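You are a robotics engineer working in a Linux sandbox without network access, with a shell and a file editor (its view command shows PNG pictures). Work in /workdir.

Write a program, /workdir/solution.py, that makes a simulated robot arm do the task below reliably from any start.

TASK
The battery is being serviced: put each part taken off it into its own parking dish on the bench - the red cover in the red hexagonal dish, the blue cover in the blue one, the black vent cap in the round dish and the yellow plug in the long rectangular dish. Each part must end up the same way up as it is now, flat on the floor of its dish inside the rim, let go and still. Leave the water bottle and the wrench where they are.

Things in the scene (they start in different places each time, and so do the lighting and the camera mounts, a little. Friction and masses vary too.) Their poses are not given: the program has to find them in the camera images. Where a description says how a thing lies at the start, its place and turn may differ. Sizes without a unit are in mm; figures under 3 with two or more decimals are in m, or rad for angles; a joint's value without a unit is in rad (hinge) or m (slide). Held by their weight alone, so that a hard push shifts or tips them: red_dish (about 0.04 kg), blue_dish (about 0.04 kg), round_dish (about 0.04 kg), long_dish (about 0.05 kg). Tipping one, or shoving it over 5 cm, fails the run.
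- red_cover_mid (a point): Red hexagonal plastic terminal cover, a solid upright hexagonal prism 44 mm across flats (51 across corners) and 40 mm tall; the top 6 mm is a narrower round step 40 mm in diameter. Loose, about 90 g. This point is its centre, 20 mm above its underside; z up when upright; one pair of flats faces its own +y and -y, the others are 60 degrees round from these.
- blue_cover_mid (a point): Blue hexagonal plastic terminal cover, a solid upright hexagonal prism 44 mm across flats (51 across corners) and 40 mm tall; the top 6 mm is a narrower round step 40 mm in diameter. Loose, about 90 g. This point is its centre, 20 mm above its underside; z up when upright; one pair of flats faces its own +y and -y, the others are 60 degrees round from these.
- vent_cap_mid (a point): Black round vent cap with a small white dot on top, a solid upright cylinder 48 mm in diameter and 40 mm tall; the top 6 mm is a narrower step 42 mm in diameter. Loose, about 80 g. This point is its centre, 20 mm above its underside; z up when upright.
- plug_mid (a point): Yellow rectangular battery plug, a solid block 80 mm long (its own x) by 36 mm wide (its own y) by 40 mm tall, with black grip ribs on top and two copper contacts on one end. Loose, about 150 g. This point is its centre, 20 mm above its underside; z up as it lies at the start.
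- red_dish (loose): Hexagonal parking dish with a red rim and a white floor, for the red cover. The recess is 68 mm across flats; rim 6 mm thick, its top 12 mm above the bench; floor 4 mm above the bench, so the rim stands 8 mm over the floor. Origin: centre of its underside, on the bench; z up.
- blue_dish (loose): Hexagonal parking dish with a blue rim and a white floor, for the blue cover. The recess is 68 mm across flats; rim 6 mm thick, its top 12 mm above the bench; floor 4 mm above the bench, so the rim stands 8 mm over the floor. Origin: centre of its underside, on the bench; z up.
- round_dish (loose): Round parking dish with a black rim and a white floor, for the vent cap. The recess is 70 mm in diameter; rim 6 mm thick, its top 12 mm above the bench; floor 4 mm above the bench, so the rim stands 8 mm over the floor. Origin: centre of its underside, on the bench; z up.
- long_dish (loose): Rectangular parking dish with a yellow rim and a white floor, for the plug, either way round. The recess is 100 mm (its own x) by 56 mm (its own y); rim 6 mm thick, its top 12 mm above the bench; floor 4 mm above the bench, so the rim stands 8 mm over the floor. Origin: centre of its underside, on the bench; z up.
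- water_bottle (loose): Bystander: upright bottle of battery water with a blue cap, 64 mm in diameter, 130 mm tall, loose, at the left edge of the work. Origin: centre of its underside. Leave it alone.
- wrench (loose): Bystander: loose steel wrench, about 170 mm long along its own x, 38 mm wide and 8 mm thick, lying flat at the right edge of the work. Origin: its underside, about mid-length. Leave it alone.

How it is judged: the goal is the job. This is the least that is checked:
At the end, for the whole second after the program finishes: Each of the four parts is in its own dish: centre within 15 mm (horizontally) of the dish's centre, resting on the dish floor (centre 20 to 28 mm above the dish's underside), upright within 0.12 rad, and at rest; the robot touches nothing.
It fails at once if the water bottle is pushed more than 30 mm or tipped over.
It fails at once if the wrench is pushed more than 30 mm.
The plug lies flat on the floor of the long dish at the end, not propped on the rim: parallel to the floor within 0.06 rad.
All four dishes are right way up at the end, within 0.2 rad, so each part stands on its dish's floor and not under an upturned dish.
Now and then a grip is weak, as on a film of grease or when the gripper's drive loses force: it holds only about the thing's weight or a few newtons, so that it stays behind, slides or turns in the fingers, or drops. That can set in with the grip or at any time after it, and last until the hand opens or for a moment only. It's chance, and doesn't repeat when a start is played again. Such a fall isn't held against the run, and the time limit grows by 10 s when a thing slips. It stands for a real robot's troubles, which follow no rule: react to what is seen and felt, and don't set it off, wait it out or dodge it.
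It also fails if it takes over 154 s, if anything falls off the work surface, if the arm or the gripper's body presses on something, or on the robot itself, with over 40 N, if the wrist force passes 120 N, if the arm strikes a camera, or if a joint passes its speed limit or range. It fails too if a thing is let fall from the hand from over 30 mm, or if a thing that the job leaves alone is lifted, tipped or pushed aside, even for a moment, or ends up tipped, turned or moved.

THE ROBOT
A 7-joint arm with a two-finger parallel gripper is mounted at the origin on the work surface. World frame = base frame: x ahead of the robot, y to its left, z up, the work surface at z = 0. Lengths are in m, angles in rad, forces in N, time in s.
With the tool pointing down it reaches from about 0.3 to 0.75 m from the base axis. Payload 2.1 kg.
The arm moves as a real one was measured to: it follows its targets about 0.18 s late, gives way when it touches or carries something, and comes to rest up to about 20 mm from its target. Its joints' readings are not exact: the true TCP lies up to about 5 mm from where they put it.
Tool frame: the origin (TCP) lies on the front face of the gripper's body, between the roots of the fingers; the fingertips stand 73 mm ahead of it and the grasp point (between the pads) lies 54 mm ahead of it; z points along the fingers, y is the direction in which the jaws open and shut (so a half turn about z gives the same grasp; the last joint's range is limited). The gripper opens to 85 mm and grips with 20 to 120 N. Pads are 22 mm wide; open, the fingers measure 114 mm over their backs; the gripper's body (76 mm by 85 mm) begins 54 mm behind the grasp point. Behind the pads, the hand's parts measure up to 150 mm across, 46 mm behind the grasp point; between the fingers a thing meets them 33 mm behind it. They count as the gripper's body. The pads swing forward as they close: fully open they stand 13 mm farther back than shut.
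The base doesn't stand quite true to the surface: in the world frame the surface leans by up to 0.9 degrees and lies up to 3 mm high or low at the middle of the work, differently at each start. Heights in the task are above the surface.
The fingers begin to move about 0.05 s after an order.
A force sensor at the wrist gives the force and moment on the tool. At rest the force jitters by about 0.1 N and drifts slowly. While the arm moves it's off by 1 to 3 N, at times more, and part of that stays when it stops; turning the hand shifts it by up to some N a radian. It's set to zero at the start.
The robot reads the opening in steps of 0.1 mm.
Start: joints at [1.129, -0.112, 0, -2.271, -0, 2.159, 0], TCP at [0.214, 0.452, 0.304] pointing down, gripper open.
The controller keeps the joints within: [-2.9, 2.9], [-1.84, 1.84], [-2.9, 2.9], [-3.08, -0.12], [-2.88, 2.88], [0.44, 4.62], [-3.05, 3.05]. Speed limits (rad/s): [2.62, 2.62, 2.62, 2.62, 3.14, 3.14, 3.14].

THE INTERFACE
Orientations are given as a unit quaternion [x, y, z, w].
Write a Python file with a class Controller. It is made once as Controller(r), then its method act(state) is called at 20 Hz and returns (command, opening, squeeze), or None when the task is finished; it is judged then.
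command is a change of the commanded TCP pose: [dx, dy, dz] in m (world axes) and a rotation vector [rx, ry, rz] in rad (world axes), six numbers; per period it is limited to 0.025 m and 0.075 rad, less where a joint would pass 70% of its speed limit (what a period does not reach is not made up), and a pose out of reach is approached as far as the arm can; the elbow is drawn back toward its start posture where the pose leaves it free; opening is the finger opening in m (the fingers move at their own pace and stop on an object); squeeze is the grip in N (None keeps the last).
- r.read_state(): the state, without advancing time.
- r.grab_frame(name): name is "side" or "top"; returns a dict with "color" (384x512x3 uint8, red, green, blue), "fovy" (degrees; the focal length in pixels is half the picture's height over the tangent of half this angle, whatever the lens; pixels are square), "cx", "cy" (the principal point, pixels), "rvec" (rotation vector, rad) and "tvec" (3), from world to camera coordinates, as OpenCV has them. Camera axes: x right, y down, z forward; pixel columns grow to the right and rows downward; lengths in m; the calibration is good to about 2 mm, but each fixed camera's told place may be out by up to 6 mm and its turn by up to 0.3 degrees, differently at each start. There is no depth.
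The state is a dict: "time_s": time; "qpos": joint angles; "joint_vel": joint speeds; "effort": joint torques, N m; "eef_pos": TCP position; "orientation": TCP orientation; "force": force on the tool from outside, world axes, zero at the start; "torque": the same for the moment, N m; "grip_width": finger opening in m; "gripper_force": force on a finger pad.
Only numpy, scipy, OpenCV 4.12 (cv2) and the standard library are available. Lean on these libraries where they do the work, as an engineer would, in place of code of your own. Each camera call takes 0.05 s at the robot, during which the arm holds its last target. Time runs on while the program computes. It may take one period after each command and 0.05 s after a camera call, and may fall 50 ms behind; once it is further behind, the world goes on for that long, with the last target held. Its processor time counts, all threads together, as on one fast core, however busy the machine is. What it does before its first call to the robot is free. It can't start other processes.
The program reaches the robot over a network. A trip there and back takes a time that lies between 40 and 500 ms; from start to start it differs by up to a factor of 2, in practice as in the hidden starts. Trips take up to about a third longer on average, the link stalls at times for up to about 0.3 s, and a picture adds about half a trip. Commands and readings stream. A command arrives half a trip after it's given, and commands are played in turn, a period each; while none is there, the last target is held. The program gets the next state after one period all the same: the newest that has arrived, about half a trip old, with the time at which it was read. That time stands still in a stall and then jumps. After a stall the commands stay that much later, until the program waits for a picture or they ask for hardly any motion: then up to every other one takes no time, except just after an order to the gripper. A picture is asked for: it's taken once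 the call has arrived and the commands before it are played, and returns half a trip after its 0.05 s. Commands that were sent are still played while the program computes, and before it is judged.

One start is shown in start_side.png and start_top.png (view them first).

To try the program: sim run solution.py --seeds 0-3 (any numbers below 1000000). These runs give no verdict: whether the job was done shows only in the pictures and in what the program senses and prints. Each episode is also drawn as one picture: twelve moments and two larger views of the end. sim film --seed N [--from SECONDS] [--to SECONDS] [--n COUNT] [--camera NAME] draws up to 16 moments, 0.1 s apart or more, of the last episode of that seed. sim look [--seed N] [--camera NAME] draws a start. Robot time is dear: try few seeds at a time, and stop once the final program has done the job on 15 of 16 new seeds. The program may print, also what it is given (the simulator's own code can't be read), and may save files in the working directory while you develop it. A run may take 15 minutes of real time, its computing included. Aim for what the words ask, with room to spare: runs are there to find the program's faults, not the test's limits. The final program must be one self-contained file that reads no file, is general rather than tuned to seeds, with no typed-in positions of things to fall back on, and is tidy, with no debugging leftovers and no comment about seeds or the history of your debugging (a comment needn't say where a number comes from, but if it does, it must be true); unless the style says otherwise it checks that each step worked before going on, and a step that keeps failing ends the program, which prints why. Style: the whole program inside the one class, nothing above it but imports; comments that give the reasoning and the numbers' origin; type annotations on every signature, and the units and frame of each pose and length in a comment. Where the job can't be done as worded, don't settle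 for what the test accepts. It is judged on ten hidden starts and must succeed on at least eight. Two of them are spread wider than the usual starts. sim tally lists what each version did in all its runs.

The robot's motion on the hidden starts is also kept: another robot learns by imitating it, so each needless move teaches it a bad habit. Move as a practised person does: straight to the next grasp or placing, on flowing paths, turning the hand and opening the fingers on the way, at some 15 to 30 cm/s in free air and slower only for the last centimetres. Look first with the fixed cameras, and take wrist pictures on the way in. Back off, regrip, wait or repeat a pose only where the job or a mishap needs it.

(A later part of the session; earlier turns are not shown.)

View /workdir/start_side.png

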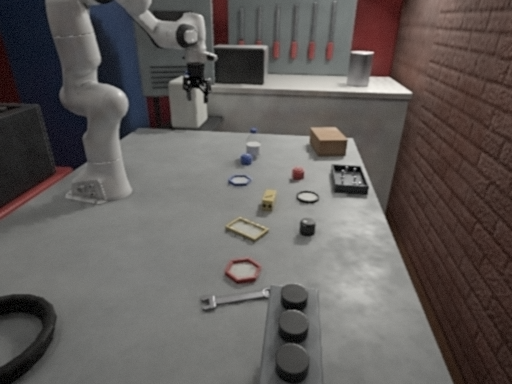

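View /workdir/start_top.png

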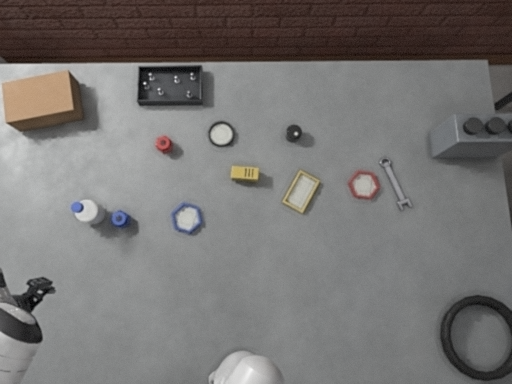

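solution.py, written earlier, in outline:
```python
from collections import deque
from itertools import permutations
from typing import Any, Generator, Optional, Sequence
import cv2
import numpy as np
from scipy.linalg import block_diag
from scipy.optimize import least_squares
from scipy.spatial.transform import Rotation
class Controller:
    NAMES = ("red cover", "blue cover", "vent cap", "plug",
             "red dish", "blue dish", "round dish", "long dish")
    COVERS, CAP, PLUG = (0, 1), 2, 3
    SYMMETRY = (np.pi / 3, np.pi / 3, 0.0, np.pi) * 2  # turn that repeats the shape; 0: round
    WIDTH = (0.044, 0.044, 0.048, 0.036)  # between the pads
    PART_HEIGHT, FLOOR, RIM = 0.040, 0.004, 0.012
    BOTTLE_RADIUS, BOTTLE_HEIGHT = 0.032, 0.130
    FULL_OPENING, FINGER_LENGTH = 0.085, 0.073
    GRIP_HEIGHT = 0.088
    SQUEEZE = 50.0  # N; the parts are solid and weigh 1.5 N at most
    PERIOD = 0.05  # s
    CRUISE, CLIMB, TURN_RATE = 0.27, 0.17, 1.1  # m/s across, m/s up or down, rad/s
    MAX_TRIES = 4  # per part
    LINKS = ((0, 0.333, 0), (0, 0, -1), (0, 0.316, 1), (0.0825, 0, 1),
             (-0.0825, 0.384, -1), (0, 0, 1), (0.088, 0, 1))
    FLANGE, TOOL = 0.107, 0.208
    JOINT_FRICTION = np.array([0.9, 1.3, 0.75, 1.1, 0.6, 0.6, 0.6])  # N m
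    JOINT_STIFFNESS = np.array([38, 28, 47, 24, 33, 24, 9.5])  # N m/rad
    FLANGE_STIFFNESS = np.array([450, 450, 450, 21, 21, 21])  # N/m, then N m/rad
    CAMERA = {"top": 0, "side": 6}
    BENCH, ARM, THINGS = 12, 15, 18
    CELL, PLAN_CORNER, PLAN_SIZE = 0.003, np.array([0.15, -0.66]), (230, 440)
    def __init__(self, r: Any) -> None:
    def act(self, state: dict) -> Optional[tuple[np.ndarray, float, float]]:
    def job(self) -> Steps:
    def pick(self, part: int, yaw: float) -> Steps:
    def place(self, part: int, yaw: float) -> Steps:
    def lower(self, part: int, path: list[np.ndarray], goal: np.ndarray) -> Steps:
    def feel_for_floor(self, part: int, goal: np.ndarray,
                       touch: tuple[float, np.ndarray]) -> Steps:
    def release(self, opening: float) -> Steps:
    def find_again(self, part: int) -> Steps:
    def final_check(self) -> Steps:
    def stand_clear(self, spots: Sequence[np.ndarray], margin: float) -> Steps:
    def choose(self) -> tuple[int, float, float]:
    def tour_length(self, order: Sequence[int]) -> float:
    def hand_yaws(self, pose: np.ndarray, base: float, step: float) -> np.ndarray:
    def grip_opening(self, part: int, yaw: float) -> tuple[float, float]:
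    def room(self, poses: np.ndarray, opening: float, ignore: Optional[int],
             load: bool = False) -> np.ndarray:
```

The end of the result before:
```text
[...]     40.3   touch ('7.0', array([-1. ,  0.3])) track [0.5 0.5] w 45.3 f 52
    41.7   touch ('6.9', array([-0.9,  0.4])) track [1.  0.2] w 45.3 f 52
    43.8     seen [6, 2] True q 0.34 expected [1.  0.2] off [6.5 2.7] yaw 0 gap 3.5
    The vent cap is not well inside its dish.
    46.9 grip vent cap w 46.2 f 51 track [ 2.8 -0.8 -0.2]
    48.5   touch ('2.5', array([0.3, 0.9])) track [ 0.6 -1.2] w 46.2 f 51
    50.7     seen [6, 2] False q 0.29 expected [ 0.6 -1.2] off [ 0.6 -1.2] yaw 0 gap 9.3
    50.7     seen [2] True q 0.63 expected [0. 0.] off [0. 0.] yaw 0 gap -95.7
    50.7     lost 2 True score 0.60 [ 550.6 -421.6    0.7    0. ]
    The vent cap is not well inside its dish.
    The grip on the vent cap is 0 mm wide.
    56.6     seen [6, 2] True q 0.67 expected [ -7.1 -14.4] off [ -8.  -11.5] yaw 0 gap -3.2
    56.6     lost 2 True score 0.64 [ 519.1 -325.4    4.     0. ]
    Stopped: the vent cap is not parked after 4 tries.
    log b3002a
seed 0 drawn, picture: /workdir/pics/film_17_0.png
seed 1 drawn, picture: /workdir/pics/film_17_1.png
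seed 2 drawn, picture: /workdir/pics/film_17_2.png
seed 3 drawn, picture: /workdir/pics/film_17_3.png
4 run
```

```bash
cd /workdir/dev; cat > show.py <<'E'
import sys,pickle,cv2,numpy as np
sys.path.insert(0,'/workdir')
from solution import Controller
rows=[]
for n in sys.argv[1:]:
    log,pics=pickle.load(open(f'l_{n}.pkl','rb'))
    for t,v,m,y in pics[2:]:
        if v['name']!='top': continue
        im=cv2.resize(v['image'][90:290,90:420,::-1],None,fx=1.5,fy=1.5,interpolation=cv2.INTER_CUBIC)
        cv2.putText(im,'%s %.1f'%(n,t),(5,20),0,.6,(0,255,255),1); rows.append(im)
while len(rows)%4: rows.append(rows[0]*0)
cv2.imwrite('m.png',np.vstack([np.hstack(rows[i:i+4]) for i in range(0,len(rows),4)]))
E
python3 show.py cffb06 53b9a6 147d16 b3002a
```

View /workdir/dev/m.png

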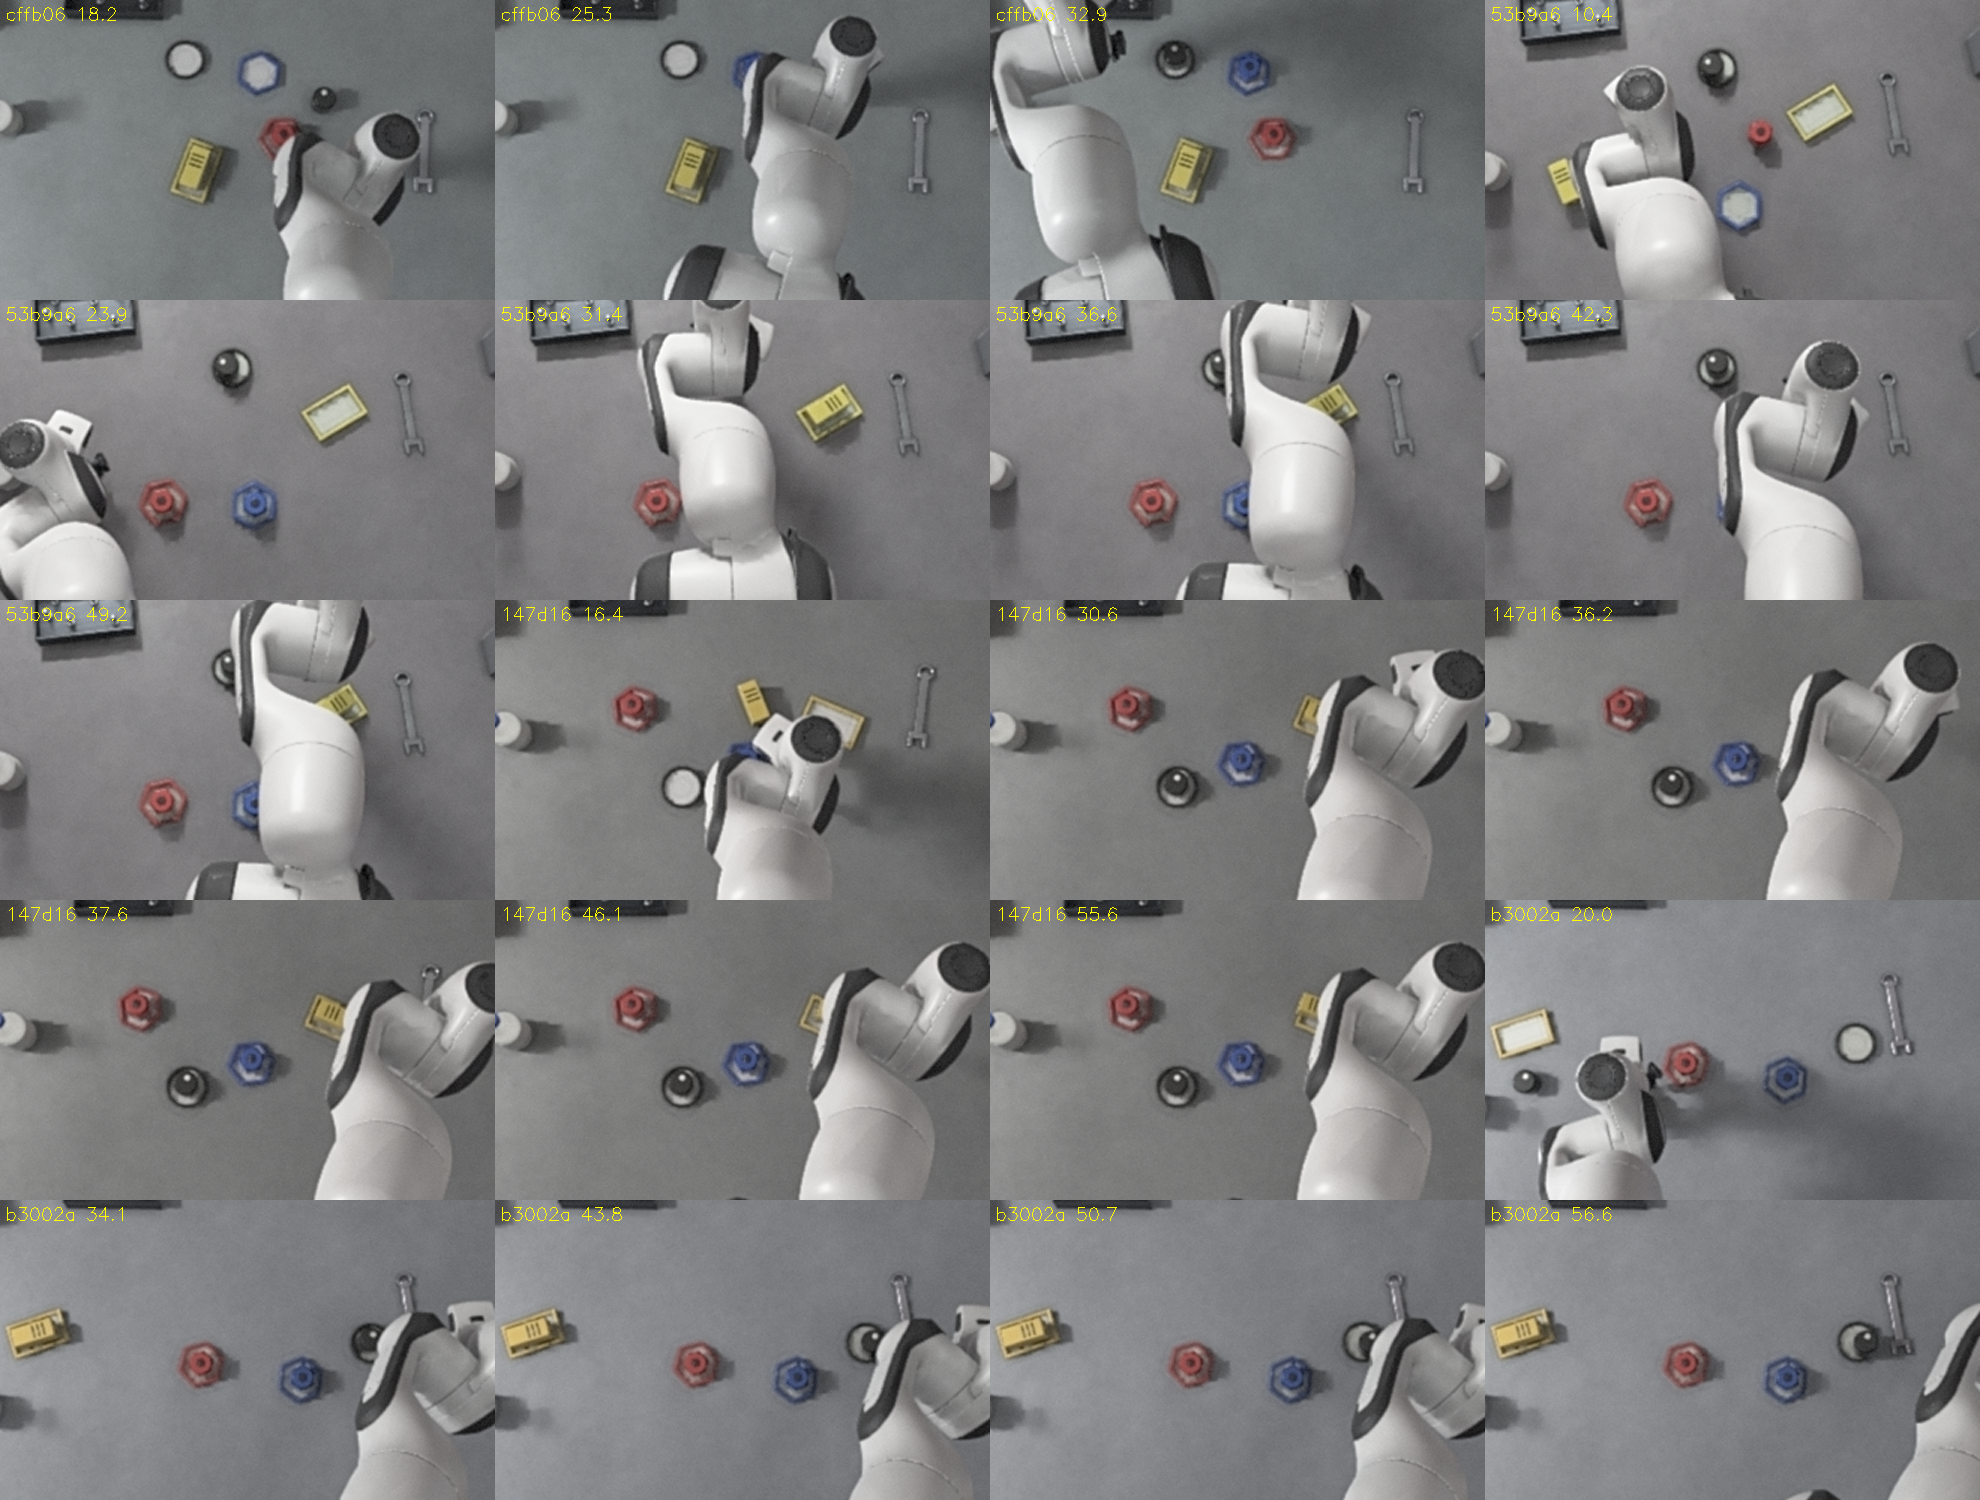

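```bash
cd /workdir/dev; cat > ll.py <<'E'
import pickle,sys,numpy as np
from scipy.spatial.transform import Rotation as R
np.set_printoptions(precision=1,suppress=True,linewidth=220,floatmode='fixed',sign=' ')
log,pics=pickle.load(open(f'l_{sys.argv[1]}.pkl','rb')); a,b=map(float,sys.argv[2:4]); stp=int(sys.argv[4]) if len(sys.argv)>4 else 1
for k,(st,ref,sp,sq,op) in enumerate(log):
    if a<=st['time_s']<=b and k%stp==0:
        Rr=R.from_quat(st['orientation']); g=st['eef_pos']+Rr.apply([0,0,.073])+[0,0,.073]
        print('%.2f'%st['time_s'],'ref',ref[:3]*1e3,'at',g*1e3,'ff',(sp-ref[:3])*1e3,'tilt',np.degrees((Rr*R.from_euler('xz',[np.pi,ref[3]]).inv()).as_rotvec()),'F',st['force'],(st['torque']*1e3).astype(int),'%.0f %.1f %.0f'%(op*1e3,st['grip_width']*1e3,st['gripper_force']))
E
python3 ll.py b3002a 29.3 32.6; echo;  python3 ll.py b3002a 19.2 24.2 2; echo; python3 ll.py 53b9a6 6.3 8.6
```

```text
29.30 ref [ 469.6   76.4  163.0] at [ 456.9  210.6  162.5] ff [-2.3 -5.3  5.9] tilt [ 0.2  0.4 -0.1] F [-0.4 -0.5  1.1] [-27  -3   3] 0 46.3 52
29.34 ref [ 471.4   63.0  163.0] at [ 457.8  198.9  162.5] ff [-2.5 -5.3  5.9] tilt [ 0.2  0.5 -0.1] F [ 1.1 -2.8  0.2] [-34  -9  -3] 0 46.3 52
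29.39 ref [ 473.2   49.6  163.0] at [ 459.1  184.9  162.4] ff [-2.6 -5.3  5.9] tilt [ 0.2  0.5 -0.1] F [-0.7  0.8  0.9] [-37 -14   1] 0 46.3 52
29.46 ref [ 475.0   36.3  163.0] at [ 460.9  166.3  162.2] ff [-2.8 -5.3  5.9] tilt [ 0.2  0.6 -0.1] F [-0.4  0.4 -0.4] [-38 -10   7] 0 46.3 52
29.51 ref [ 476.8   22.9  163.0] at [ 462.3  152.4  162.0] ff [-2.9 -5.3  5.9] tilt [ 0.2  0.7 -0.1] F [-1.3 -1.2 -1.5] [-45 -16   1] 0 46.3 52
29.56 ref [ 478.7    9.5  163.0] at [ 463.7  138.7  161.8] ff [-3.1 -5.2  6.0] tilt [ 0.2  0.7 -0.1] F [-0.7  0.6 -1.1] [-38 -17   4] 0 46.3 52
29.61 ref [480.5  -3.9 163.0] at [ 465.0  125.1  161.6] ff [-3.4 -5.1  6.0] tilt [ 0.2  0.7 -0.1] F [ 0.0  0.8 -1.9] [-39 -15   2] 0 46.3 52
29.65 ref [482.3 -17.2 163.0] at [ 466.1  113.8  161.6] ff [-3.6 -5.0  6.1] tilt [ 0.2  0.7 -0.1] F [-0.4  0.1 -3.6] [-35 -17  -7] 0 46.3 52
29.68 ref [484.1 -30.6 163.0] at [ 467.0  104.8  161.6] ff [-3.7 -4.9  6.1] tilt [ 0.2  0.7 -0.1] F [ 0.7  0.5 -3.0] [-37 -21   5] 0 46.3 52
29.76 ref [486.0 -44.0 163.0] at [ 468.9   84.7  161.7] ff [-3.5 -4.6  5.7] tilt [ 0.2  0.7 -0.1] F [ 1.1 -0.0 -2.5] [-45 -14   4] 0 46.3 52
29.81 ref [487.8 -57.4 163.0] at [ 470.3   71.3  161.8] ff [-2.1 -4.2  4.9] tilt [ 0.2  0.7 -0.1] F [-0.4 -0.2 -3.0] [-45   0 -14] 0 46.3 52
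29.83 ref [489.6 -70.7 163.0] at [ 470.9   64.6  161.9] ff [-0.3 -3.8  4.0] tilt [ 0.2  0.7 -0.1] F [ 0.7 -0.2 -2.6] [-34  -7   1] 0 46.3 52
29.88 ref [491.4 -84.1 163.0] at [ 472.3   51.2  162.1] ff [ 2.8 -3.5  2.6] tilt [ 0.2  0.7 -0.0] F [ 2.2 -1.7 -1.5] [-35 -14  -3] 0 46.3 52
29.97 ref [493.2 -97.5 163.0] at [ 474.3   28.8  162.3] ff [ 5.2 -3.4  1.5] tilt [ 0.1  0.6 -0.0] F [ 0.0 -1.5  0.6] [-43 -35   1] 0 46.3 52
30.01 ref [ 495.1 -110.9  163.0] at [ 474.9   17.7  162.3] ff [ 6.4 -3.4  0.9] tilt [ 0.1  0.6 -0.0] F [-0.2 -0.1 -0.3] [-46 -39  -6] 0 46.3 52
30.04 ref [ 496.9 -124.2  163.0] at [ 475.1    8.8  162.4] ff [ 6.9 -3.5  0.7] tilt [ 0.2  0.6  0.0] F [ 1.2  0.9 -0.8] [-40 -25  -4] 0 46.3 52
30.12 ref [ 498.7 -137.6  163.0] at [475.2 -10.8 162.5] ff [ 7.0 -3.6  0.6] tilt [ 0.2  0.6  0.0] F [ 0.8  0.6 -0.8] [-50   1   2] 0 46.3 52
30.16 ref [ 500.5 -151.0  163.0] at [475.0 -21.6 162.7] ff [ 7.1 -3.7  0.5] tilt [ 0.3  0.5 -0.0] F [ 0.2 -1.2 -0.4] [-58   6  -9] 0 46.3 52
30.22 ref [ 502.4 -164.4  163.0] at [475.2 -36.4 163.4] ff [ 7.0 -3.9  0.5] tilt [ 0.4  0.4 -0.0] F [-1.0 -1.0 -1.2] [-56  57 -10] 0 46.3 52
30.25 ref [ 504.2 -177.8  163.0] at [475.7 -44.8 164.1] ff [ 7.0 -4.0  0.6] tilt [ 0.4  0.3 -0.0] F [-1.5 -0.2 -0.5] [-59  71  -9] 0 46.3 52
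30.30 ref [ 506.0 -191.1  163.0] at [477.4 -57.3 165.2] ff [ 7.0 -4.1  0.6] tilt [ 0.5  0.0 -0.1] F [-1.9 -1.7 -1.5] [-51  77   6] 0 46.3 52
30.37 ref [ 507.8 -204.1  162.7] at [480.7 -73.9 166.3] ff [ 6.9 -4.2  0.5] tilt [ 0.5 -0.2 -0.1] F [-1.0 -1.2  0.1] [-52  48   0] 0 46.3 52
30.41 ref [ 509.5 -216.7  162.2] at [483.1 -84.3 166.7] ff [ 6.9 -4.3  0.5] tilt [ 0.5 -0.2 -0.1] F [-0.6 -2.4 -1.6] [-46  50  -2] 0 46.3 52
30.47 ref [ 511.1 -228.4  161.0] at [486.6 -99.0 166.7] ff [ 7.0 -4.5  0.4] tilt [ 0.4 -0.1 -0.2] F [ 0.7 -2.2 -1.7] [-41  24  -7] 0 46.3 52
30.51 ref [ 512.5 -239.2  159.2] at [ 489.0 -109.6  166.4] ff [ 7.6 -4.8 -0.1] tilt [ 0.4 -0.0 -0.2] F [ 0.1 -0.1 -2.7] [-28  22   8] 0 46.3 52
30.55 ref [ 513.9 -249.1  156.7] at [ 491.3 -120.4  165.9] ff [ 8.3 -5.1 -0.7] tilt [ 0.4  0.1 -0.2] F [ 1.2 -0.8 -2.0] [-34   3   0] 0 46.3 52
30.57 ref [ 515.1 -258.0  153.6] at [ 492.2 -124.7  165.7] ff [ 8.8 -5.3 -1.0] tilt [ 0.4  0.1 -0.2] F [ 1.3 -1.0 -1.4] [-36   4   0] 0 46.3 52
30.65 ref [ 516.2 -266.3  150.0] at [ 496.1 -146.7  164.5] ff [ 8.9 -5.5 -1.2] tilt [ 0.3  0.4 -0.2] F [ 0.8 -1.9 -0.1] [-39  -7   0] 0 46.3 52
30.68 ref [ 517.3 -274.2  146.2] at [ 497.2 -153.3  164.1] ff [ 9.0 -5.7 -1.3] tilt [ 0.3  0.4 -0.2] F [ 0.7 -0.2 -1.1] [-37   2   4] 0 46.3 52
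30.73 ref [ 518.4 -281.9  142.3] at [ 499.1 -166.7  163.5] ff [ 9.0 -5.7 -1.4] tilt [ 0.3  0.5 -0.2] F [ 0.7 -1.1  0.3] [-37   2   6] 0 46.3 52
30.81 ref [ 519.4 -289.2  138.3] at [ 501.9 -189.0  162.8] ff [ 8.9 -5.8 -1.4] tilt [ 0.3  0.6 -0.2] F [-0.9  0.8 -0.1] [-42  -2  -5] 0 46.3 52
30.87 ref [ 520.2 -295.8  134.4] at [ 503.8 -204.4  162.4] ff [ 9.0 -5.6 -1.4] tilt [ 0.2  0.6 -0.3] F [ 1.5  0.7 -0.6] [-59  -1  -7] 0 46.3 52
30.89 ref [ 521.0 -301.2  130.5] at [ 504.6 -210.9  162.2] ff [ 9.1 -5.4 -1.5] tilt [ 0.2  0.6 -0.3] F [ 1.8 -1.2 -1.3] [-55  18  -1] 0 46.3 52
30.97 ref [ 521.5 -305.3  126.7] at [ 507.5 -229.8  161.0] ff [ 9.3 -5.1 -1.5] tilt [ 0.1  0.3 -0.3] F [-0.3 -0.4 -0.2] [-104  -38   -5] 0 46.3 52
31.01 ref [ 521.9 -308.0  123.1] at [ 508.9 -239.6  159.7] ff [ 9.4 -4.8 -1.6] tilt [ 0.0  0.2 -0.3] F [ 0.4 -0.1 -1.2] [-96  15   4] 0 46.3 52
31.06 ref [ 522.1 -309.5  119.7] at [ 510.3 -250.3  157.5] ff [ 9.4 -4.5 -1.6] tilt [-0.0  0.0 -0.4] F [ 1.1 -1.7 -0.1] [-105   20   -8] 0 46.3 52
31.12 ref [ 522.2 -310.2  116.5] at [ 511.5 -261.4  154.1] ff [ 8.8 -4.0 -1.8] tilt [-0.1 -0.0 -0.4] F [-0.2 -1.1 -0.5] [-97  16  -3] 0 46.3 52
31.16 ref [ 522.2 -310.3  113.5] at [ 512.3 -268.4  151.2] ff [ 7.7 -3.1 -2.0] tilt [-0.1  0.0 -0.4] F [-0.2 -1.0 -0.0] [-79  20  -3] 0 46.3 52
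31.21 ref [ 522.2 -310.3  110.7] at [ 513.2 -276.0  147.3] ff [ 6.8 -2.4 -2.2] tilt [-0.0  0.1 -0.4] F [-0.4  0.5 -0.7] [-66  23  -6] 0 46.3 52
31.23 ref [ 522.2 -310.3  108.1] at [ 513.5 -278.4  145.9] ff [ 6.4 -2.1 -2.2] tilt [-0.0  0.1 -0.3] F [-0.0 -0.0 -1.3] [-75  20  -1] 0 46.3 52
31.27 ref [ 522.2 -310.3  105.7] at [ 514.4 -285.2  141.6] ff [ 6.4 -2.0 -2.2] tilt [-0.0  0.2 -0.3] F [-0.5  0.3 -1.3] [-69  17  -4] 0 46.3 52
31.35 ref [ 522.2 -310.3  103.6] at [ 515.7 -294.2  134.9] ff [ 6.7 -2.1 -2.2] tilt [ 0.1  0.3 -0.3] F [ 0.2 -0.6 -2.0] [-87  11  -6] 0 46.3 52
31.40 ref [ 522.2 -310.3  101.7] at [ 516.5 -299.1  130.5] ff [ 7.0 -2.2 -2.1] tilt [ 0.1  0.4 -0.3] F [-0.1  0.1 -1.1] [-88   2  -1] 0 46.3 52
31.46 ref [ 522.2 -310.3  100.0] at [ 517.2 -303.7  125.4] ff [ 7.2 -2.4 -2.1] tilt [ 0.2  0.6 -0.2] F [ 0.4 -0.7 -1.5] [-97   4   6] 0 46.3 52
31.51 ref [ 522.2 -310.3   98.3] at [ 517.9 -306.5  121.1] ff [ 7.6 -2.7 -2.0] tilt [ 0.3  0.6 -0.2] F [ 0.4  0.5 -1.7] [-109   -9   -6] 0 46.3 52
31.57 ref [ 522.2 -310.3   96.6] at [ 518.5 -308.4  116.4] ff [ 7.5 -2.7 -2.1] tilt [ 0.3  0.7 -0.2] F [ 0.6 -1.2 -0.7] [-112  -21   -4] 0 46.3 52
31.62 ref [ 522.2 -310.3   95.0] at [ 518.8 -308.9  112.5] ff [ 7.2 -2.5 -2.1] tilt [ 0.3  0.6 -0.2] F [ 0.1 -0.5 -1.2] [-95 -14   0] 0 46.3 52
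31.67 ref [ 522.2 -310.3   93.5] at [ 519.0 -308.6  108.9] ff [ 7.2 -2.5 -2.1] tilt [ 0.4  0.6 -0.2] F [ 0.2  0.1 -0.9] [-70  10  -1] 0 46.3 52
31.71 ref [ 522.2 -310.3   92.2] at [ 519.3 -307.9  106.2] ff [ 7.3 -2.7 -2.0] tilt [ 0.4  0.6 -0.2] F [-0.2 -0.7 -1.4] [-39   6  -1] 0 46.3 52
31.76 ref [ 522.2 -310.3   91.1] at [ 519.7 -307.1  103.4] ff [ 7.3 -3.0 -1.9] tilt [ 0.4  0.6 -0.1] F [ 0.3 -1.5 -1.9] [-36   4  -5] 0 46.3 52
31.82 ref [ 522.2 -310.3   90.4] at [ 520.2 -306.1  100.7] ff [ 7.2 -3.4 -1.7] tilt [ 0.5  0.5 -0.0] F [ 0.0  0.1 -1.7] [-26   5   3] 0 46.3 52
31.87 ref [ 522.2 -310.3   89.9] at [ 520.6 -305.4   98.7] ff [ 6.9 -3.8 -1.3] tilt [ 0.5  0.5  0.0] F [ 0.2 -0.2 -2.3] [-25  -2  -3] 0 46.3 52
31.92 ref [ 522.2 -310.3   89.6] at [ 521.0 -305.0   97.0] ff [ 6.6 -4.1 -0.7] tilt [ 0.6  0.4  0.0] F [ 0.7  0.3 -2.6] [-21   8   0] 0 46.3 52
31.97 ref [ 522.2 -310.3   89.6] at [ 521.3 -304.8   95.6] ff [ 6.1 -4.2 -0.1] tilt [ 0.6  0.3  0.0] F [-1.4 -0.6  3.6] [-33 447  49] 0 46.3 52
32.01 ref [ 522.2 -310.3   89.6] at [ 521.5 -305.0   95.3] ff [ 6.0 -4.3  0.3] tilt [ 0.6  0.3 -0.0] F [-1.0  0.8  2.7] [ 236  281   46] 62 46.3 52
32.06 ref [ 522.2 -310.3   89.6] at [ 521.7 -305.1   95.3] ff [ 5.9 -4.1  0.5] tilt [ 0.7  0.2 -0.1] F [-0.9  0.6  2.3] [ 177  262   41] 62 46.3 52
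32.12 ref [ 522.2 -310.3   89.6] at [ 522.0 -305.2   95.2] ff [ 5.9 -3.8  0.7] tilt [ 0.8  0.1 -0.1] F [-1.2  0.3  3.0] [ 178  318   40] 62 46.3 52
32.14 ref [ 522.2 -310.3   89.6] at [ 522.0 -305.2   95.1] ff [ 6.0 -3.8  0.7] tilt [ 0.8  0.0 -0.1] F [-1.2  0.0  3.2] [ 197  325   40] 62 46.3 52
32.22 ref [ 522.2 -310.3   89.6] at [ 522.2 -305.3   95.0] ff [ 6.0 -3.7  0.8] tilt [ 0.9 -0.1 -0.2] F [-1.4  0.4  3.3] [ 227  344   47] 62 46.3 52
32.27 ref [ 522.2 -310.3   89.6] at [ 522.3 -305.4   94.9] ff [ 6.1 -3.8  0.8] tilt [ 1.0 -0.1 -0.2] F [-1.1  0.5  3.3] [ 294  329   52] 62 46.3 52
32.32 ref [ 522.2 -310.3   89.6] at [ 522.2 -305.5   94.9] ff [ 6.1 -3.8  0.8] tilt [ 1.0 -0.1 -0.2] F [-0.9  0.7  3.1] [ 367  224   46] 62 46.3 52
32.36 ref [ 522.2 -310.3   89.6] at [ 522.2 -305.7   94.8] ff [ 6.1 -3.9  0.8] tilt [ 0.9 -0.1 -0.1] F [-0.3 -0.1 -0.1] [-16  29  -4] 62 48.6 0
32.42 ref [ 522.2 -310.3   89.6] at [ 522.0 -306.2   94.1] ff [ 6.1 -4.1  0.9] tilt [ 0.8 -0.1  0.1] F [-0.2 -0.3  0.6] [-30   6  -2] 62 57.0 0
32.43 ref [ 522.2 -310.3   89.7] at [ 521.9 -306.4   93.8] ff [ 5.8 -4.0  1.3] tilt [ 0.7 -0.0  0.1] F [-0.3 -0.3 -0.1] [-37  20   1] 62 59.3 0
32.48 ref [ 522.2 -310.3   90.1] at [ 521.6 -306.8   92.8] ff [ 4.9 -3.4  2.8] tilt [ 0.6  0.0  0.3] F [-0.2 -0.8 -0.6] [-41  25   0] 62 62.2 0
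32.56 ref [ 522.2 -310.3   91.0] at [ 521.0 -307.2   91.6] ff [ 3.3 -2.3  5.1] tilt [ 0.4  0.2  0.3] F [-0.0 -0.7 -0.5] [-39  23   0] 62 62.3 0

19.22 ref [ 404.6  119.7   86.0] at [ 404.6  119.2  116.0] ff [ 4.9 -3.0  1.7] tilt [-0.3 -0.4  0.4] F [-0.1 -0.6 -0.3] [13 27 -8] 68 68.0 0
19.32 ref [ 404.6  119.7   86.0] at [ 404.6  117.5  107.3] ff [ 4.3 -2.2  2.5] tilt [-0.2 -0.3  0.4] F [ 0.9 -1.0 -0.9] [ 10  12 -11] 68 68.0 0
19.43 ref [ 404.6  119.7   86.0] at [ 404.1  115.8   98.4] ff [ 4.2 -0.6  2.3] tilt [-0.2 -0.2  0.3] F [-0.6 -1.0 -0.1] [ 4 14 -5] 68 68.0 0
19.52 ref [ 404.6  119.7   86.0] at [ 403.3  114.9   91.8] ff [ 4.5  0.8  1.7] tilt [-0.1 -0.1  0.2] F [ 1.5 -1.0 -0.9] [ 2 15 -3] 68 68.0 0
19.61 ref [ 404.6  119.7   86.0] at [ 402.6  114.7   88.0] ff [ 5.1  1.6  1.1] tilt [-0.0 -0.0  0.1] F [ 0.0 -0.3 -0.4] [-13  15  -2] 68 68.0 0
19.71 ref [ 404.6  119.7   86.0] at [ 402.0  114.8   85.8] ff [ 6.2  2.3  0.2] tilt [-0.0  0.2  0.1] F [ 0.4 -0.3 -0.6] [ 6 12 -3] 68 68.0 0
19.82 ref [ 404.6  119.7   86.0] at [ 403.0  115.2   86.2] ff [ 6.4  2.7  0.2] tilt [-0.0  0.1  0.2] F [ 0.8 -0.8 -0.2] [ 3 -1 -2] 68 68.0 0
19.89 ref [ 404.6  119.7   86.0] at [ 403.7  115.7   86.6] ff [ 6.1  2.7  0.8] tilt [ 0.0 -0.0  0.2] F [ 0.5 -0.4 -0.0] [ 6 -9 -3] 68 68.0 0
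19.98 ref [ 404.6  119.7   86.0] at [ 404.1  116.6   86.9] ff [ 5.7  2.7  1.3] tilt [ 0.0 -0.1  0.3] F [-0.2 -0.1  0.4] [ 8  4  0] 0 68.0 0
20.89 ref [ 404.6  119.7   86.0] at [ 406.3  120.5   88.3] ff [ 1.3 -0.7  5.1] tilt [-0.1 -0.3  0.7] F [-0.2 -0.6 -0.2] [-35  29  -4] 0 34.9 52
21.02 ref [ 404.6  119.7   86.5] at [ 406.3  120.5   88.3] ff [ 0.9 -1.2  4.8] tilt [-0.1 -0.3  0.7] F [-0.4 -0.2 -0.0] [-13  41  -8] 0 34.9 52
21.07 ref [ 404.6  119.7   89.2] at [ 406.3  120.5   88.3] ff [-1.4 -2.8  8.0] tilt [-0.1 -0.3  0.7] F [-0.3 -0.4  0.4] [-19  40  -4] 0 34.9 52
21.20 ref [ 404.6  119.7   95.7] at [ 406.3  120.5   88.3] ff [-2.8 -3.7  8.9] tilt [-0.1 -0.3  0.7] F [-0.1 -0.3  0.3] [-10  60  -8] 0 34.9 52
21.31 ref [ 404.7  119.9  105.3] at [ 406.3  120.4   88.3] ff [-3.3 -4.0  9.2] tilt [-0.1 -0.3  0.6] F [ 0.2 -0.1  0.5] [ 39 -26  13] 0 34.9 52
21.42 ref [ 406.1  122.5  115.9] at [ 406.3  120.4   88.3] ff [ 0.3 -1.9  9.2] tilt [-0.0 -0.3 -0.1] F [ 0.3 -0.0  1.6] [ 48 -46  10] 0 34.9 52
21.52 ref [ 410.4  130.6  124.8] at [ 405.8  120.1   88.4] ff [ 2.2  0.4  9.2] tilt [ 0.0 -0.2 -1.8] F [ 0.8  0.3 -1.2] [ 12 -46  -2] 0 34.9 52
21.62 ref [ 418.4  145.5  130.4] at [ 404.1  119.4   89.4] ff [ 5.2  1.3  3.2] tilt [-0.0  0.3 -5.4] F [-0.2 -0.7 -2.5] [  5  13 -10] 0 34.9 52
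21.72 ref [ 428.9  165.3  132.7] at [ 403.1  118.7   93.8] ff [ 6.5  1.8  0.3] tilt [ -0.1   0.6 -10.6] F [ 0.4 -0.5 -0.7] [14  2 -2] 0 34.9 52
21.81 ref [ 440.3  186.6  133.0] at [ 403.1  118.2  101.3] ff [ 6.9  1.9 -0.3] tilt [ -0.2   0.7 -16.6] F [ 0.5 -1.0 -1.5] [-27   7   2] 0 34.9 52
21.92 ref [ 451.8  208.2  133.0] at [ 405.2  120.3  112.9] ff [ 7.1  2.0 -0.3] tilt [ -0.4   0.6 -22.2] F [-0.7 -0.5 -1.6] [-96  40   2] 0 34.9 52
22.02 ref [ 463.3  229.7  133.0] at [ 410.5  128.5  123.8] ff [ 7.1  2.0 -0.2] tilt [ -0.4   0.4 -26.7] F [-0.8 -0.4 -1.8] [-104   44   -8] 0 34.9 52
22.10 ref [ 474.8  251.3  133.0] at [ 416.9  140.5  130.4] ff [ 7.1  2.1 -0.0] tilt [ -0.3   0.2 -30.2] F [-0.0 -1.2 -1.4] [-65  15  -4] 0 34.9 52
22.22 ref [ 486.3  272.9  133.0] at [ 426.9  163.2  136.7] ff [ 7.1  2.3  0.0] tilt [ -0.0   0.0 -30.9] F [-0.6 -0.9 -2.4] [-42  26   1] 0 34.9 52
22.31 ref [ 497.8  294.4  133.0] at [ 435.8  183.6  138.6] ff [ 7.1  2.4  0.0] tilt [  0.2   0.1 -32.0] F [-2.7  0.1 -0.7] [-17  33  -4] 0 34.9 52
22.41 ref [ 509.1  315.6  132.8] at [ 446.3  205.9  138.4] ff [ 7.1  2.5 -0.0] tilt [  0.2   0.2 -31.8] F [-1.3  0.7 -0.2] [-8 24  0] 0 34.9 52
22.51 ref [ 519.3  334.7  131.5] at [ 457.2  227.7  137.1] ff [ 7.1  2.6 -0.1] tilt [  0.2   0.3 -30.1] F [-1.9  0.8  0.1] [-19  13   0] 0 34.9 52
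22.61 ref [ 526.8  348.7  128.6] at [ 468.5  248.9  135.7] ff [ 7.2  2.7 -0.1] tilt [  0.2   0.4 -26.2] F [ 1.0 -0.7  0.0] [-36  -4   1] 0 34.9 52
22.68 ref [ 530.6  355.8  123.8] at [ 477.1  264.8  135.0] ff [ 8.3  3.6 -1.1] tilt [  0.2   0.5 -22.1] F [-0.1 -1.8  0.6] [-37  -6  -1] 0 34.9 52
22.82 ref [ 531.6  357.8  118.1] at [ 492.1  293.1  134.3] ff [ 9.2  3.5 -1.8] tilt [  0.1   0.6 -13.9] F [-0.3 -1.8 -0.5] [-39 -29   1] 0 34.9 52
22.92 ref [ 531.7  358.0  112.6] at [ 503.0  313.8  133.9] ff [ 7.2  1.7 -2.2] tilt [ 0.2  0.6 -8.3] F [-0.6  1.6  0.3] [-27 -39   6] 0 34.9 52
23.01 ref [ 531.7  358.0  107.8] at [ 512.2  331.3  132.6] ff [ 6.5  0.9 -2.2] tilt [ 0.2  0.7 -4.5] F [ 1.3 -0.0 -1.7] [  1 -61   5] 0 34.9 52
23.12 ref [ 531.7  358.0  103.9] at [ 521.3  348.3  128.8] ff [ 7.2  1.0 -2.0] tilt [ 0.4  0.5 -2.4] F [ 0.1  1.4 -1.5] [ 31 -71  10] 0 34.9 52
23.20 ref [ 531.7  358.0  100.5] at [ 526.1  356.8  123.6] ff [ 8.4  1.3 -1.9] tilt [ 0.5  0.3 -1.9] F [ 0.5  1.2 -0.6] [ 50 -74   7] 0 34.9 52
23.32 ref [ 531.7  358.0   97.3] at [ 528.0  360.0  114.2] ff [ 8.9  1.0 -1.8] tilt [ 0.2  0.5 -1.7] F [ 1.0  0.3 -1.1] [ -1 -44  -4] 0 34.9 52
23.39 ref [ 531.7  358.0   94.6] at [ 528.3  359.2  108.6] ff [ 8.7  0.4 -1.8] tilt [ 0.1  0.5 -1.7] F [-0.0  0.0 -1.4] [-69 -11  12] 0 34.9 52
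23.51 ref [ 531.7  358.0   93.0] at [ 529.1  357.4  101.9] ff [ 8.7  0.5 -1.3] tilt [-0.0  0.5 -1.8] F [-0.9 -0.2 -2.0] [-59 -19   2] 0 34.9 52
23.62 ref [ 531.7  358.0   92.6] at [ 530.1  356.2   98.3] ff [ 8.0  0.3 -0.0] tilt [-0.1  0.4 -1.6] F [-3.6 -0.1  8.0] [-369  812  -98] 0 34.9 53
23.69 ref [ 531.7  358.0   92.3] at [ 531.1  356.4   98.6] ff [ 6.8 -0.3  0.8] tilt [-0.1  0.2 -1.4] F [-0.9  0.1 -0.3] [-44  12  -3] 0 34.9 52
23.81 ref [ 531.7  358.0   92.3] at [ 531.7  356.3   98.3] ff [ 5.7 -0.8  1.6] tilt [-0.2  0.1 -1.1] F [-2.5  0.4  3.8] [-198  390  -39] 51 34.9 52
23.91 ref [ 531.7  358.0   92.3] at [ 531.8  356.3   98.1] ff [ 5.2 -0.7  1.9] tilt [-0.3 -0.0 -0.8] F [-2.5  0.4  4.9] [-284  409  -55] 51 34.9 52
24.02 ref [ 531.7  358.0   92.3] at [ 532.0  356.3   98.0] ff [ 4.7 -0.5  2.1] tilt [-0.4 -0.1 -0.4] F [-2.2  0.3  4.9] [-243  390  -58] 51 34.9 52
24.12 ref [ 531.7  358.0   92.3] at [ 532.0  356.2   98.0] ff [ 4.5 -0.4  2.2] tilt [-0.4 -0.1 -0.1] F [-3.0 -0.1  5.8] [-381  507  -77] 51 34.9 53
24.18 ref [ 531.7  358.0   92.3] at [ 532.1  356.0   97.7] ff [ 4.4 -0.2  2.2] tilt [-0.4 -0.1  0.1] F [-0.6  0.5  0.1] [-18   9   3] 51 39.7 0

6.33 ref [689.2 -45.7 142.6] at [ 629.2   31.8  148.5] ff [ 8.2 -2.5 -0.2] tilt [ 0.1  0.3 -0.3] F [-0.6 -0.0 -2.4] [-22  13   0] 0 46.3 52
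6.38 ref [693.5 -51.9 139.0] at [ 635.4   22.2  148.0] ff [ 8.7 -2.3 -0.5] tilt [ 0.1  0.3 -0.3] F [-1.3  1.2 -1.5] [-32  13   0] 0 46.3 52
6.43 ref [696.6 -56.3 134.5] at [ 644.0    9.1  147.5] ff [ 9.8 -2.0 -1.2] tilt [ 0.0  0.3 -0.3] F [ 1.1  1.4 -0.4] [-23   9   9] 0 46.3 52
6.47 ref [698.5 -59.2 129.6] at [ 648.8    1.8  147.3] ff [10.4 -1.7 -1.6] tilt [-0.0  0.4 -0.3] F [ 0.1  0.0 -1.9] [-16  19  -4] 0 46.3 52
6.53 ref [699.6 -60.7 124.7] at [657.3 -11.0 147.0] ff [10.7 -1.5 -1.7] tilt [-0.1  0.4 -0.3] F [ 0.7 -0.4 -0.8] [-12  -1   3] 0 46.3 52
6.58 ref [700.1 -61.4 120.1] at [665.5 -23.4 146.6] ff [10.6 -1.2 -1.8] tilt [-0.2  0.4 -0.2] F [-0.8  0.1  0.3] [-39 -15   2] 0 46.3 52
6.62 ref [700.2 -61.7 116.1] at [671.2 -32.0 146.0] ff [ 9.2 -0.8 -2.0] tilt [-0.2  0.4 -0.2] F [ 1.1 -0.1 -1.2] [-53 -33  -3] 0 46.3 52
6.67 ref [700.3 -61.7 112.6] at [677.6 -41.4 144.7] ff [ 7.7 -0.5 -2.2] tilt [-0.3  0.4 -0.2] F [-0.6 -1.6 -0.3] [-86 -21  13] 0 46.3 52
6.73 ref [700.3 -61.7 109.5] at [684.9 -50.8 142.0] ff [ 7.1 -0.2 -2.2] tilt [-0.3  0.1 -0.3] F [-0.0 -2.8  1.1] [-114  -28   -2] 0 46.3 52
6.78 ref [700.3 -61.7 106.7] at [690.1 -57.1 138.5] ff [ 7.1 -0.1 -2.2] tilt [-0.3 -0.1 -0.3] F [-0.7 -0.2 -0.9] [-113  -79   -2] 0 46.3 52
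6.81 ref [700.3 -61.7 104.2] at [692.1 -59.6 136.2] ff [ 7.3  0.1 -2.1] tilt [-0.2 -0.1 -0.3] F [ 0.4 -0.2 -1.9] [-116  -86   -5] 0 46.3 52
6.88 ref [700.3 -61.7 101.9] at [695.5 -64.1 129.1] ff [ 7.9  0.3 -2.1] tilt [-0.2  0.0 -0.3] F [ 1.4 -0.9 -0.5] [-123  -48    1] 0 46.3 52
6.93 ref [700.3 -61.7  99.8] at [696.9 -65.7 122.3] ff [ 8.4  0.4 -2.0] tilt [-0.1  0.2 -0.3] F [-1.0 -0.4 -0.9] [-90 -26  -7] 0 46.3 52
6.97 ref [700.3 -61.7  97.9] at [697.5 -65.7 117.3] ff [ 8.8  0.5 -2.0] tilt [-0.1  0.2 -0.3] F [-0.5  0.1 -0.7] [-79 -41  -3] 0 46.3 52
7.03 ref [700.3 -61.7  96.2] at [697.7 -65.0 111.7] ff [ 9.1  0.6 -1.9] tilt [-0.1  0.2 -0.2] F [-0.1 -0.5 -1.1] [-68 -20  -3] 0 46.3 52
7.07 ref [700.3 -61.7  94.5] at [697.6 -63.8 107.5] ff [ 9.4  0.5 -1.9] tilt [-0.1  0.2 -0.2] F [ 0.4 -0.7 -1.5] [-29  18  -9] 0 46.3 52
7.13 ref [700.3 -61.7  92.9] at [697.6 -61.8 101.9] ff [ 9.7  0.2 -1.9] tilt [ 0.0  0.3 -0.0] F [-0.6  1.3 -0.5] [  4  11   0] 0 46.3 52
7.17 ref [700.3 -61.7  91.3] at [697.6 -60.9  99.7] ff [10.0 -0.1 -1.9] tilt [ 0.0  0.3  0.0] F [-0.5  1.2 -1.8] [  0  24   0] 0 46.3 52
7.23 ref [700.3 -61.7  89.8] at [697.6 -59.5  96.3] ff [10.1 -0.5 -1.9] tilt [ 0.1  0.3  0.1] F [-0.1 -0.3 -1.9] [-1 17 -6] 0 46.3 52
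7.28 ref [700.3 -61.7  88.5] at [697.9 -59.1  94.9] ff [10.2 -0.8 -1.9] tilt [ 0.1  0.2  0.2] F [ 0.2 -0.5 -1.1] [ 12 -34  -4] 0 46.3 52
7.33 ref [700.3 -61.7  87.5] at [698.4 -59.1  94.3] ff [10.0 -1.0 -1.8] tilt [ 0.1  0.2  0.2] F [-0.3 -0.1 -0.5] [-24   0   0] 0 46.3 52
7.38 ref [700.3 -61.7  86.8] at [698.8 -58.9  93.6] ff [ 9.6 -1.1 -1.5] tilt [ 0.1  0.2  0.2] F [-0.4 -0.2 -0.4] [-26   6  -9] 0 46.3 52
7.41 ref [700.3 -61.7  86.3] at [699.0 -58.7  93.1] ff [ 9.0 -1.3 -1.0] tilt [ 0.1  0.2  0.2] F [-0.3 -0.5 -0.4] [-21  13   3] 0 46.3 52
7.48 ref [700.3 -61.7  86.1] at [699.4 -58.3  91.2] ff [ 7.9 -1.4 -0.3] tilt [ 0.2  0.1  0.2] F [-0.2  0.2 -0.5] [-11   6   6] 0 46.3 52
7.53 ref [700.3 -61.7  86.0] at [699.7 -58.2  89.6] ff [ 6.8 -1.5  0.4] tilt [ 0.2  0.1  0.2] F [-0.3  0.1 -1.1] [-10  11   5] 0 46.3 52
7.58 ref [700.3 -61.7  86.0] at [699.9 -58.2  87.9] ff [ 5.7 -1.6  1.0] tilt [ 0.2  0.1  0.2] F [-0.3  0.1 -0.7] [-14   1  10] 0 46.3 52
7.62 ref [700.3 -61.7  86.0] at [700.3 -58.2  87.7] ff [ 4.4 -1.6  1.6] tilt [ 0.3  0.1  0.2] F [ 1.1  0.2 -0.4] [  47 -381   -8] 0 46.3 52
7.68 ref [700.3 -61.7  86.0] at [700.9 -58.3  87.6] ff [ 2.9 -1.6  2.2] tilt [ 0.3 -0.0  0.2] F [-0.2  0.5  3.6] [249 177 -12] 0 46.3 52
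7.72 ref [700.3 -61.7  86.0] at [701.0 -58.2  87.6] ff [ 1.9 -1.6  2.7] tilt [ 0.4 -0.0  0.1] F [-0.2  0.4  2.4] [  5 215 -13] 62 46.3 52
7.78 ref [700.3 -61.7  86.0] at [701.0 -58.3  87.6] ff [ 1.4 -1.6  2.9] tilt [ 0.4 -0.0  0.1] F [-0.2  0.4  2.5] [116 168 -11] 62 46.3 52
7.83 ref [700.3 -61.7  86.0] at [701.0 -58.3  87.6] ff [ 1.1 -1.6  3.0] tilt [ 0.4 -0.0  0.1] F [-0.2  0.7  2.8] [104 147  -6] 62 46.3 52
7.88 ref [700.3 -61.7  86.0] at [701.0 -58.3  87.6] ff [ 0.9 -1.7  3.0] tilt [ 0.4 -0.0  0.1] F [-0.1  0.7  3.1] [133 142 -14] 62 46.3 52
7.92 ref [700.3 -61.7  86.0] at [701.0 -58.3  87.6] ff [ 0.9 -1.7  3.1] tilt [ 0.4 -0.0  0.1] F [-0.3  0.8  3.2] [164 152  -8] 62 46.3 52
7.98 ref [700.3 -61.7  86.0] at [701.0 -58.5  87.5] ff [ 0.8 -1.8  3.1] tilt [ 0.4 -0.0  0.2] F [-0.2  0.1  0.4] [-3 75 -9] 62 49.9 0
8.03 ref [700.3 -61.7  86.0] at [700.8 -58.9  87.3] ff [ 0.8 -1.9  3.0] tilt [ 0.3  0.0  0.2] F [ 0.2  0.3  0.2] [-26  -7  -3] 62 57.1 0
8.06 ref [700.3 -61.7  86.1] at [700.8 -59.2  87.3] ff [ 0.6 -1.9  3.2] tilt [ 0.3  0.0  0.2] F [-0.4  0.9  0.5] [-9 33 -2] 62 60.7 0
8.13 ref [700.3 -61.7  86.4] at [700.7 -60.1  87.3] ff [-0.1 -1.7  3.9] tilt [ 0.1  0.0  0.2] F [ 0.3  0.4  0.1] [-19  21   1] 62 62.3 0
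8.18 ref [700.3 -61.7  87.4] at [700.6 -60.6  87.3] ff [-1.4 -1.4  5.1] tilt [ 0.0  0.1  0.2] F [ 0.5  0.2  0.3] [-19   0  -1] 62 62.3 0
8.22 ref [700.3 -61.7  89.1] at [700.6 -60.9  87.3] ff [-2.6 -1.2  6.0] tilt [-0.0  0.1  0.2] F [-0.1  0.3  0.1] [-24  22   4] 62 62.3 0
8.28 ref [700.3 -61.7  91.9] at [700.6 -61.2  87.3] ff [-3.5 -1.1  6.5] tilt [-0.1  0.1  0.2] F [-0.2  0.5  0.4] [-10   6   0] 62 62.3 0
8.32 ref [700.3 -61.7  95.6] at [700.5 -61.3  87.3] ff [-4.1 -1.1  6.7] tilt [-0.1  0.1  0.1] F [ 0.0  0.4  0.2] [-15  21   1] 62 62.3 0
8.38 ref [700.3 -61.7 100.2] at [700.5 -61.3  87.3] ff [-4.6 -1.2  6.9] tilt [-0.1  0.1  0.1] F [-0.1  0.3  0.5] [-13   3  -4] 62 62.3 0
8.43 ref [700.2 -61.7 105.3] at [700.5 -61.1  87.2] ff [-4.9 -1.3  6.9] tilt [-0.1  0.1  0.1] F [ 0.1  0.6  0.1] [-9 10  8] 62 62.3 0
8.48 ref [700.0 -61.5 110.6] at [700.5 -60.9  87.2] ff [-5.2 -1.2  7.0] tilt [-0.0  0.1  0.0] F [ 0.2  0.4 -0.2] [-10   7   0] 62 62.3 0
8.53 ref [699.2 -60.7 115.8] at [700.5 -60.6  87.1] ff [-5.4 -1.1  7.0] tilt [ 0.1  0.1 -0.0] F [-0.2  0.3  0.1] [-12  14   0] 76 62.3 0
8.58 ref [697.5 -59.2 120.5] at [700.6 -60.4  87.4] ff [-5.4 -0.9  7.0] tilt [ 0.2  0.0 -0.2] F [-0.2  0.5 -0.5] [-13  29   3] 76 62.3 0
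```

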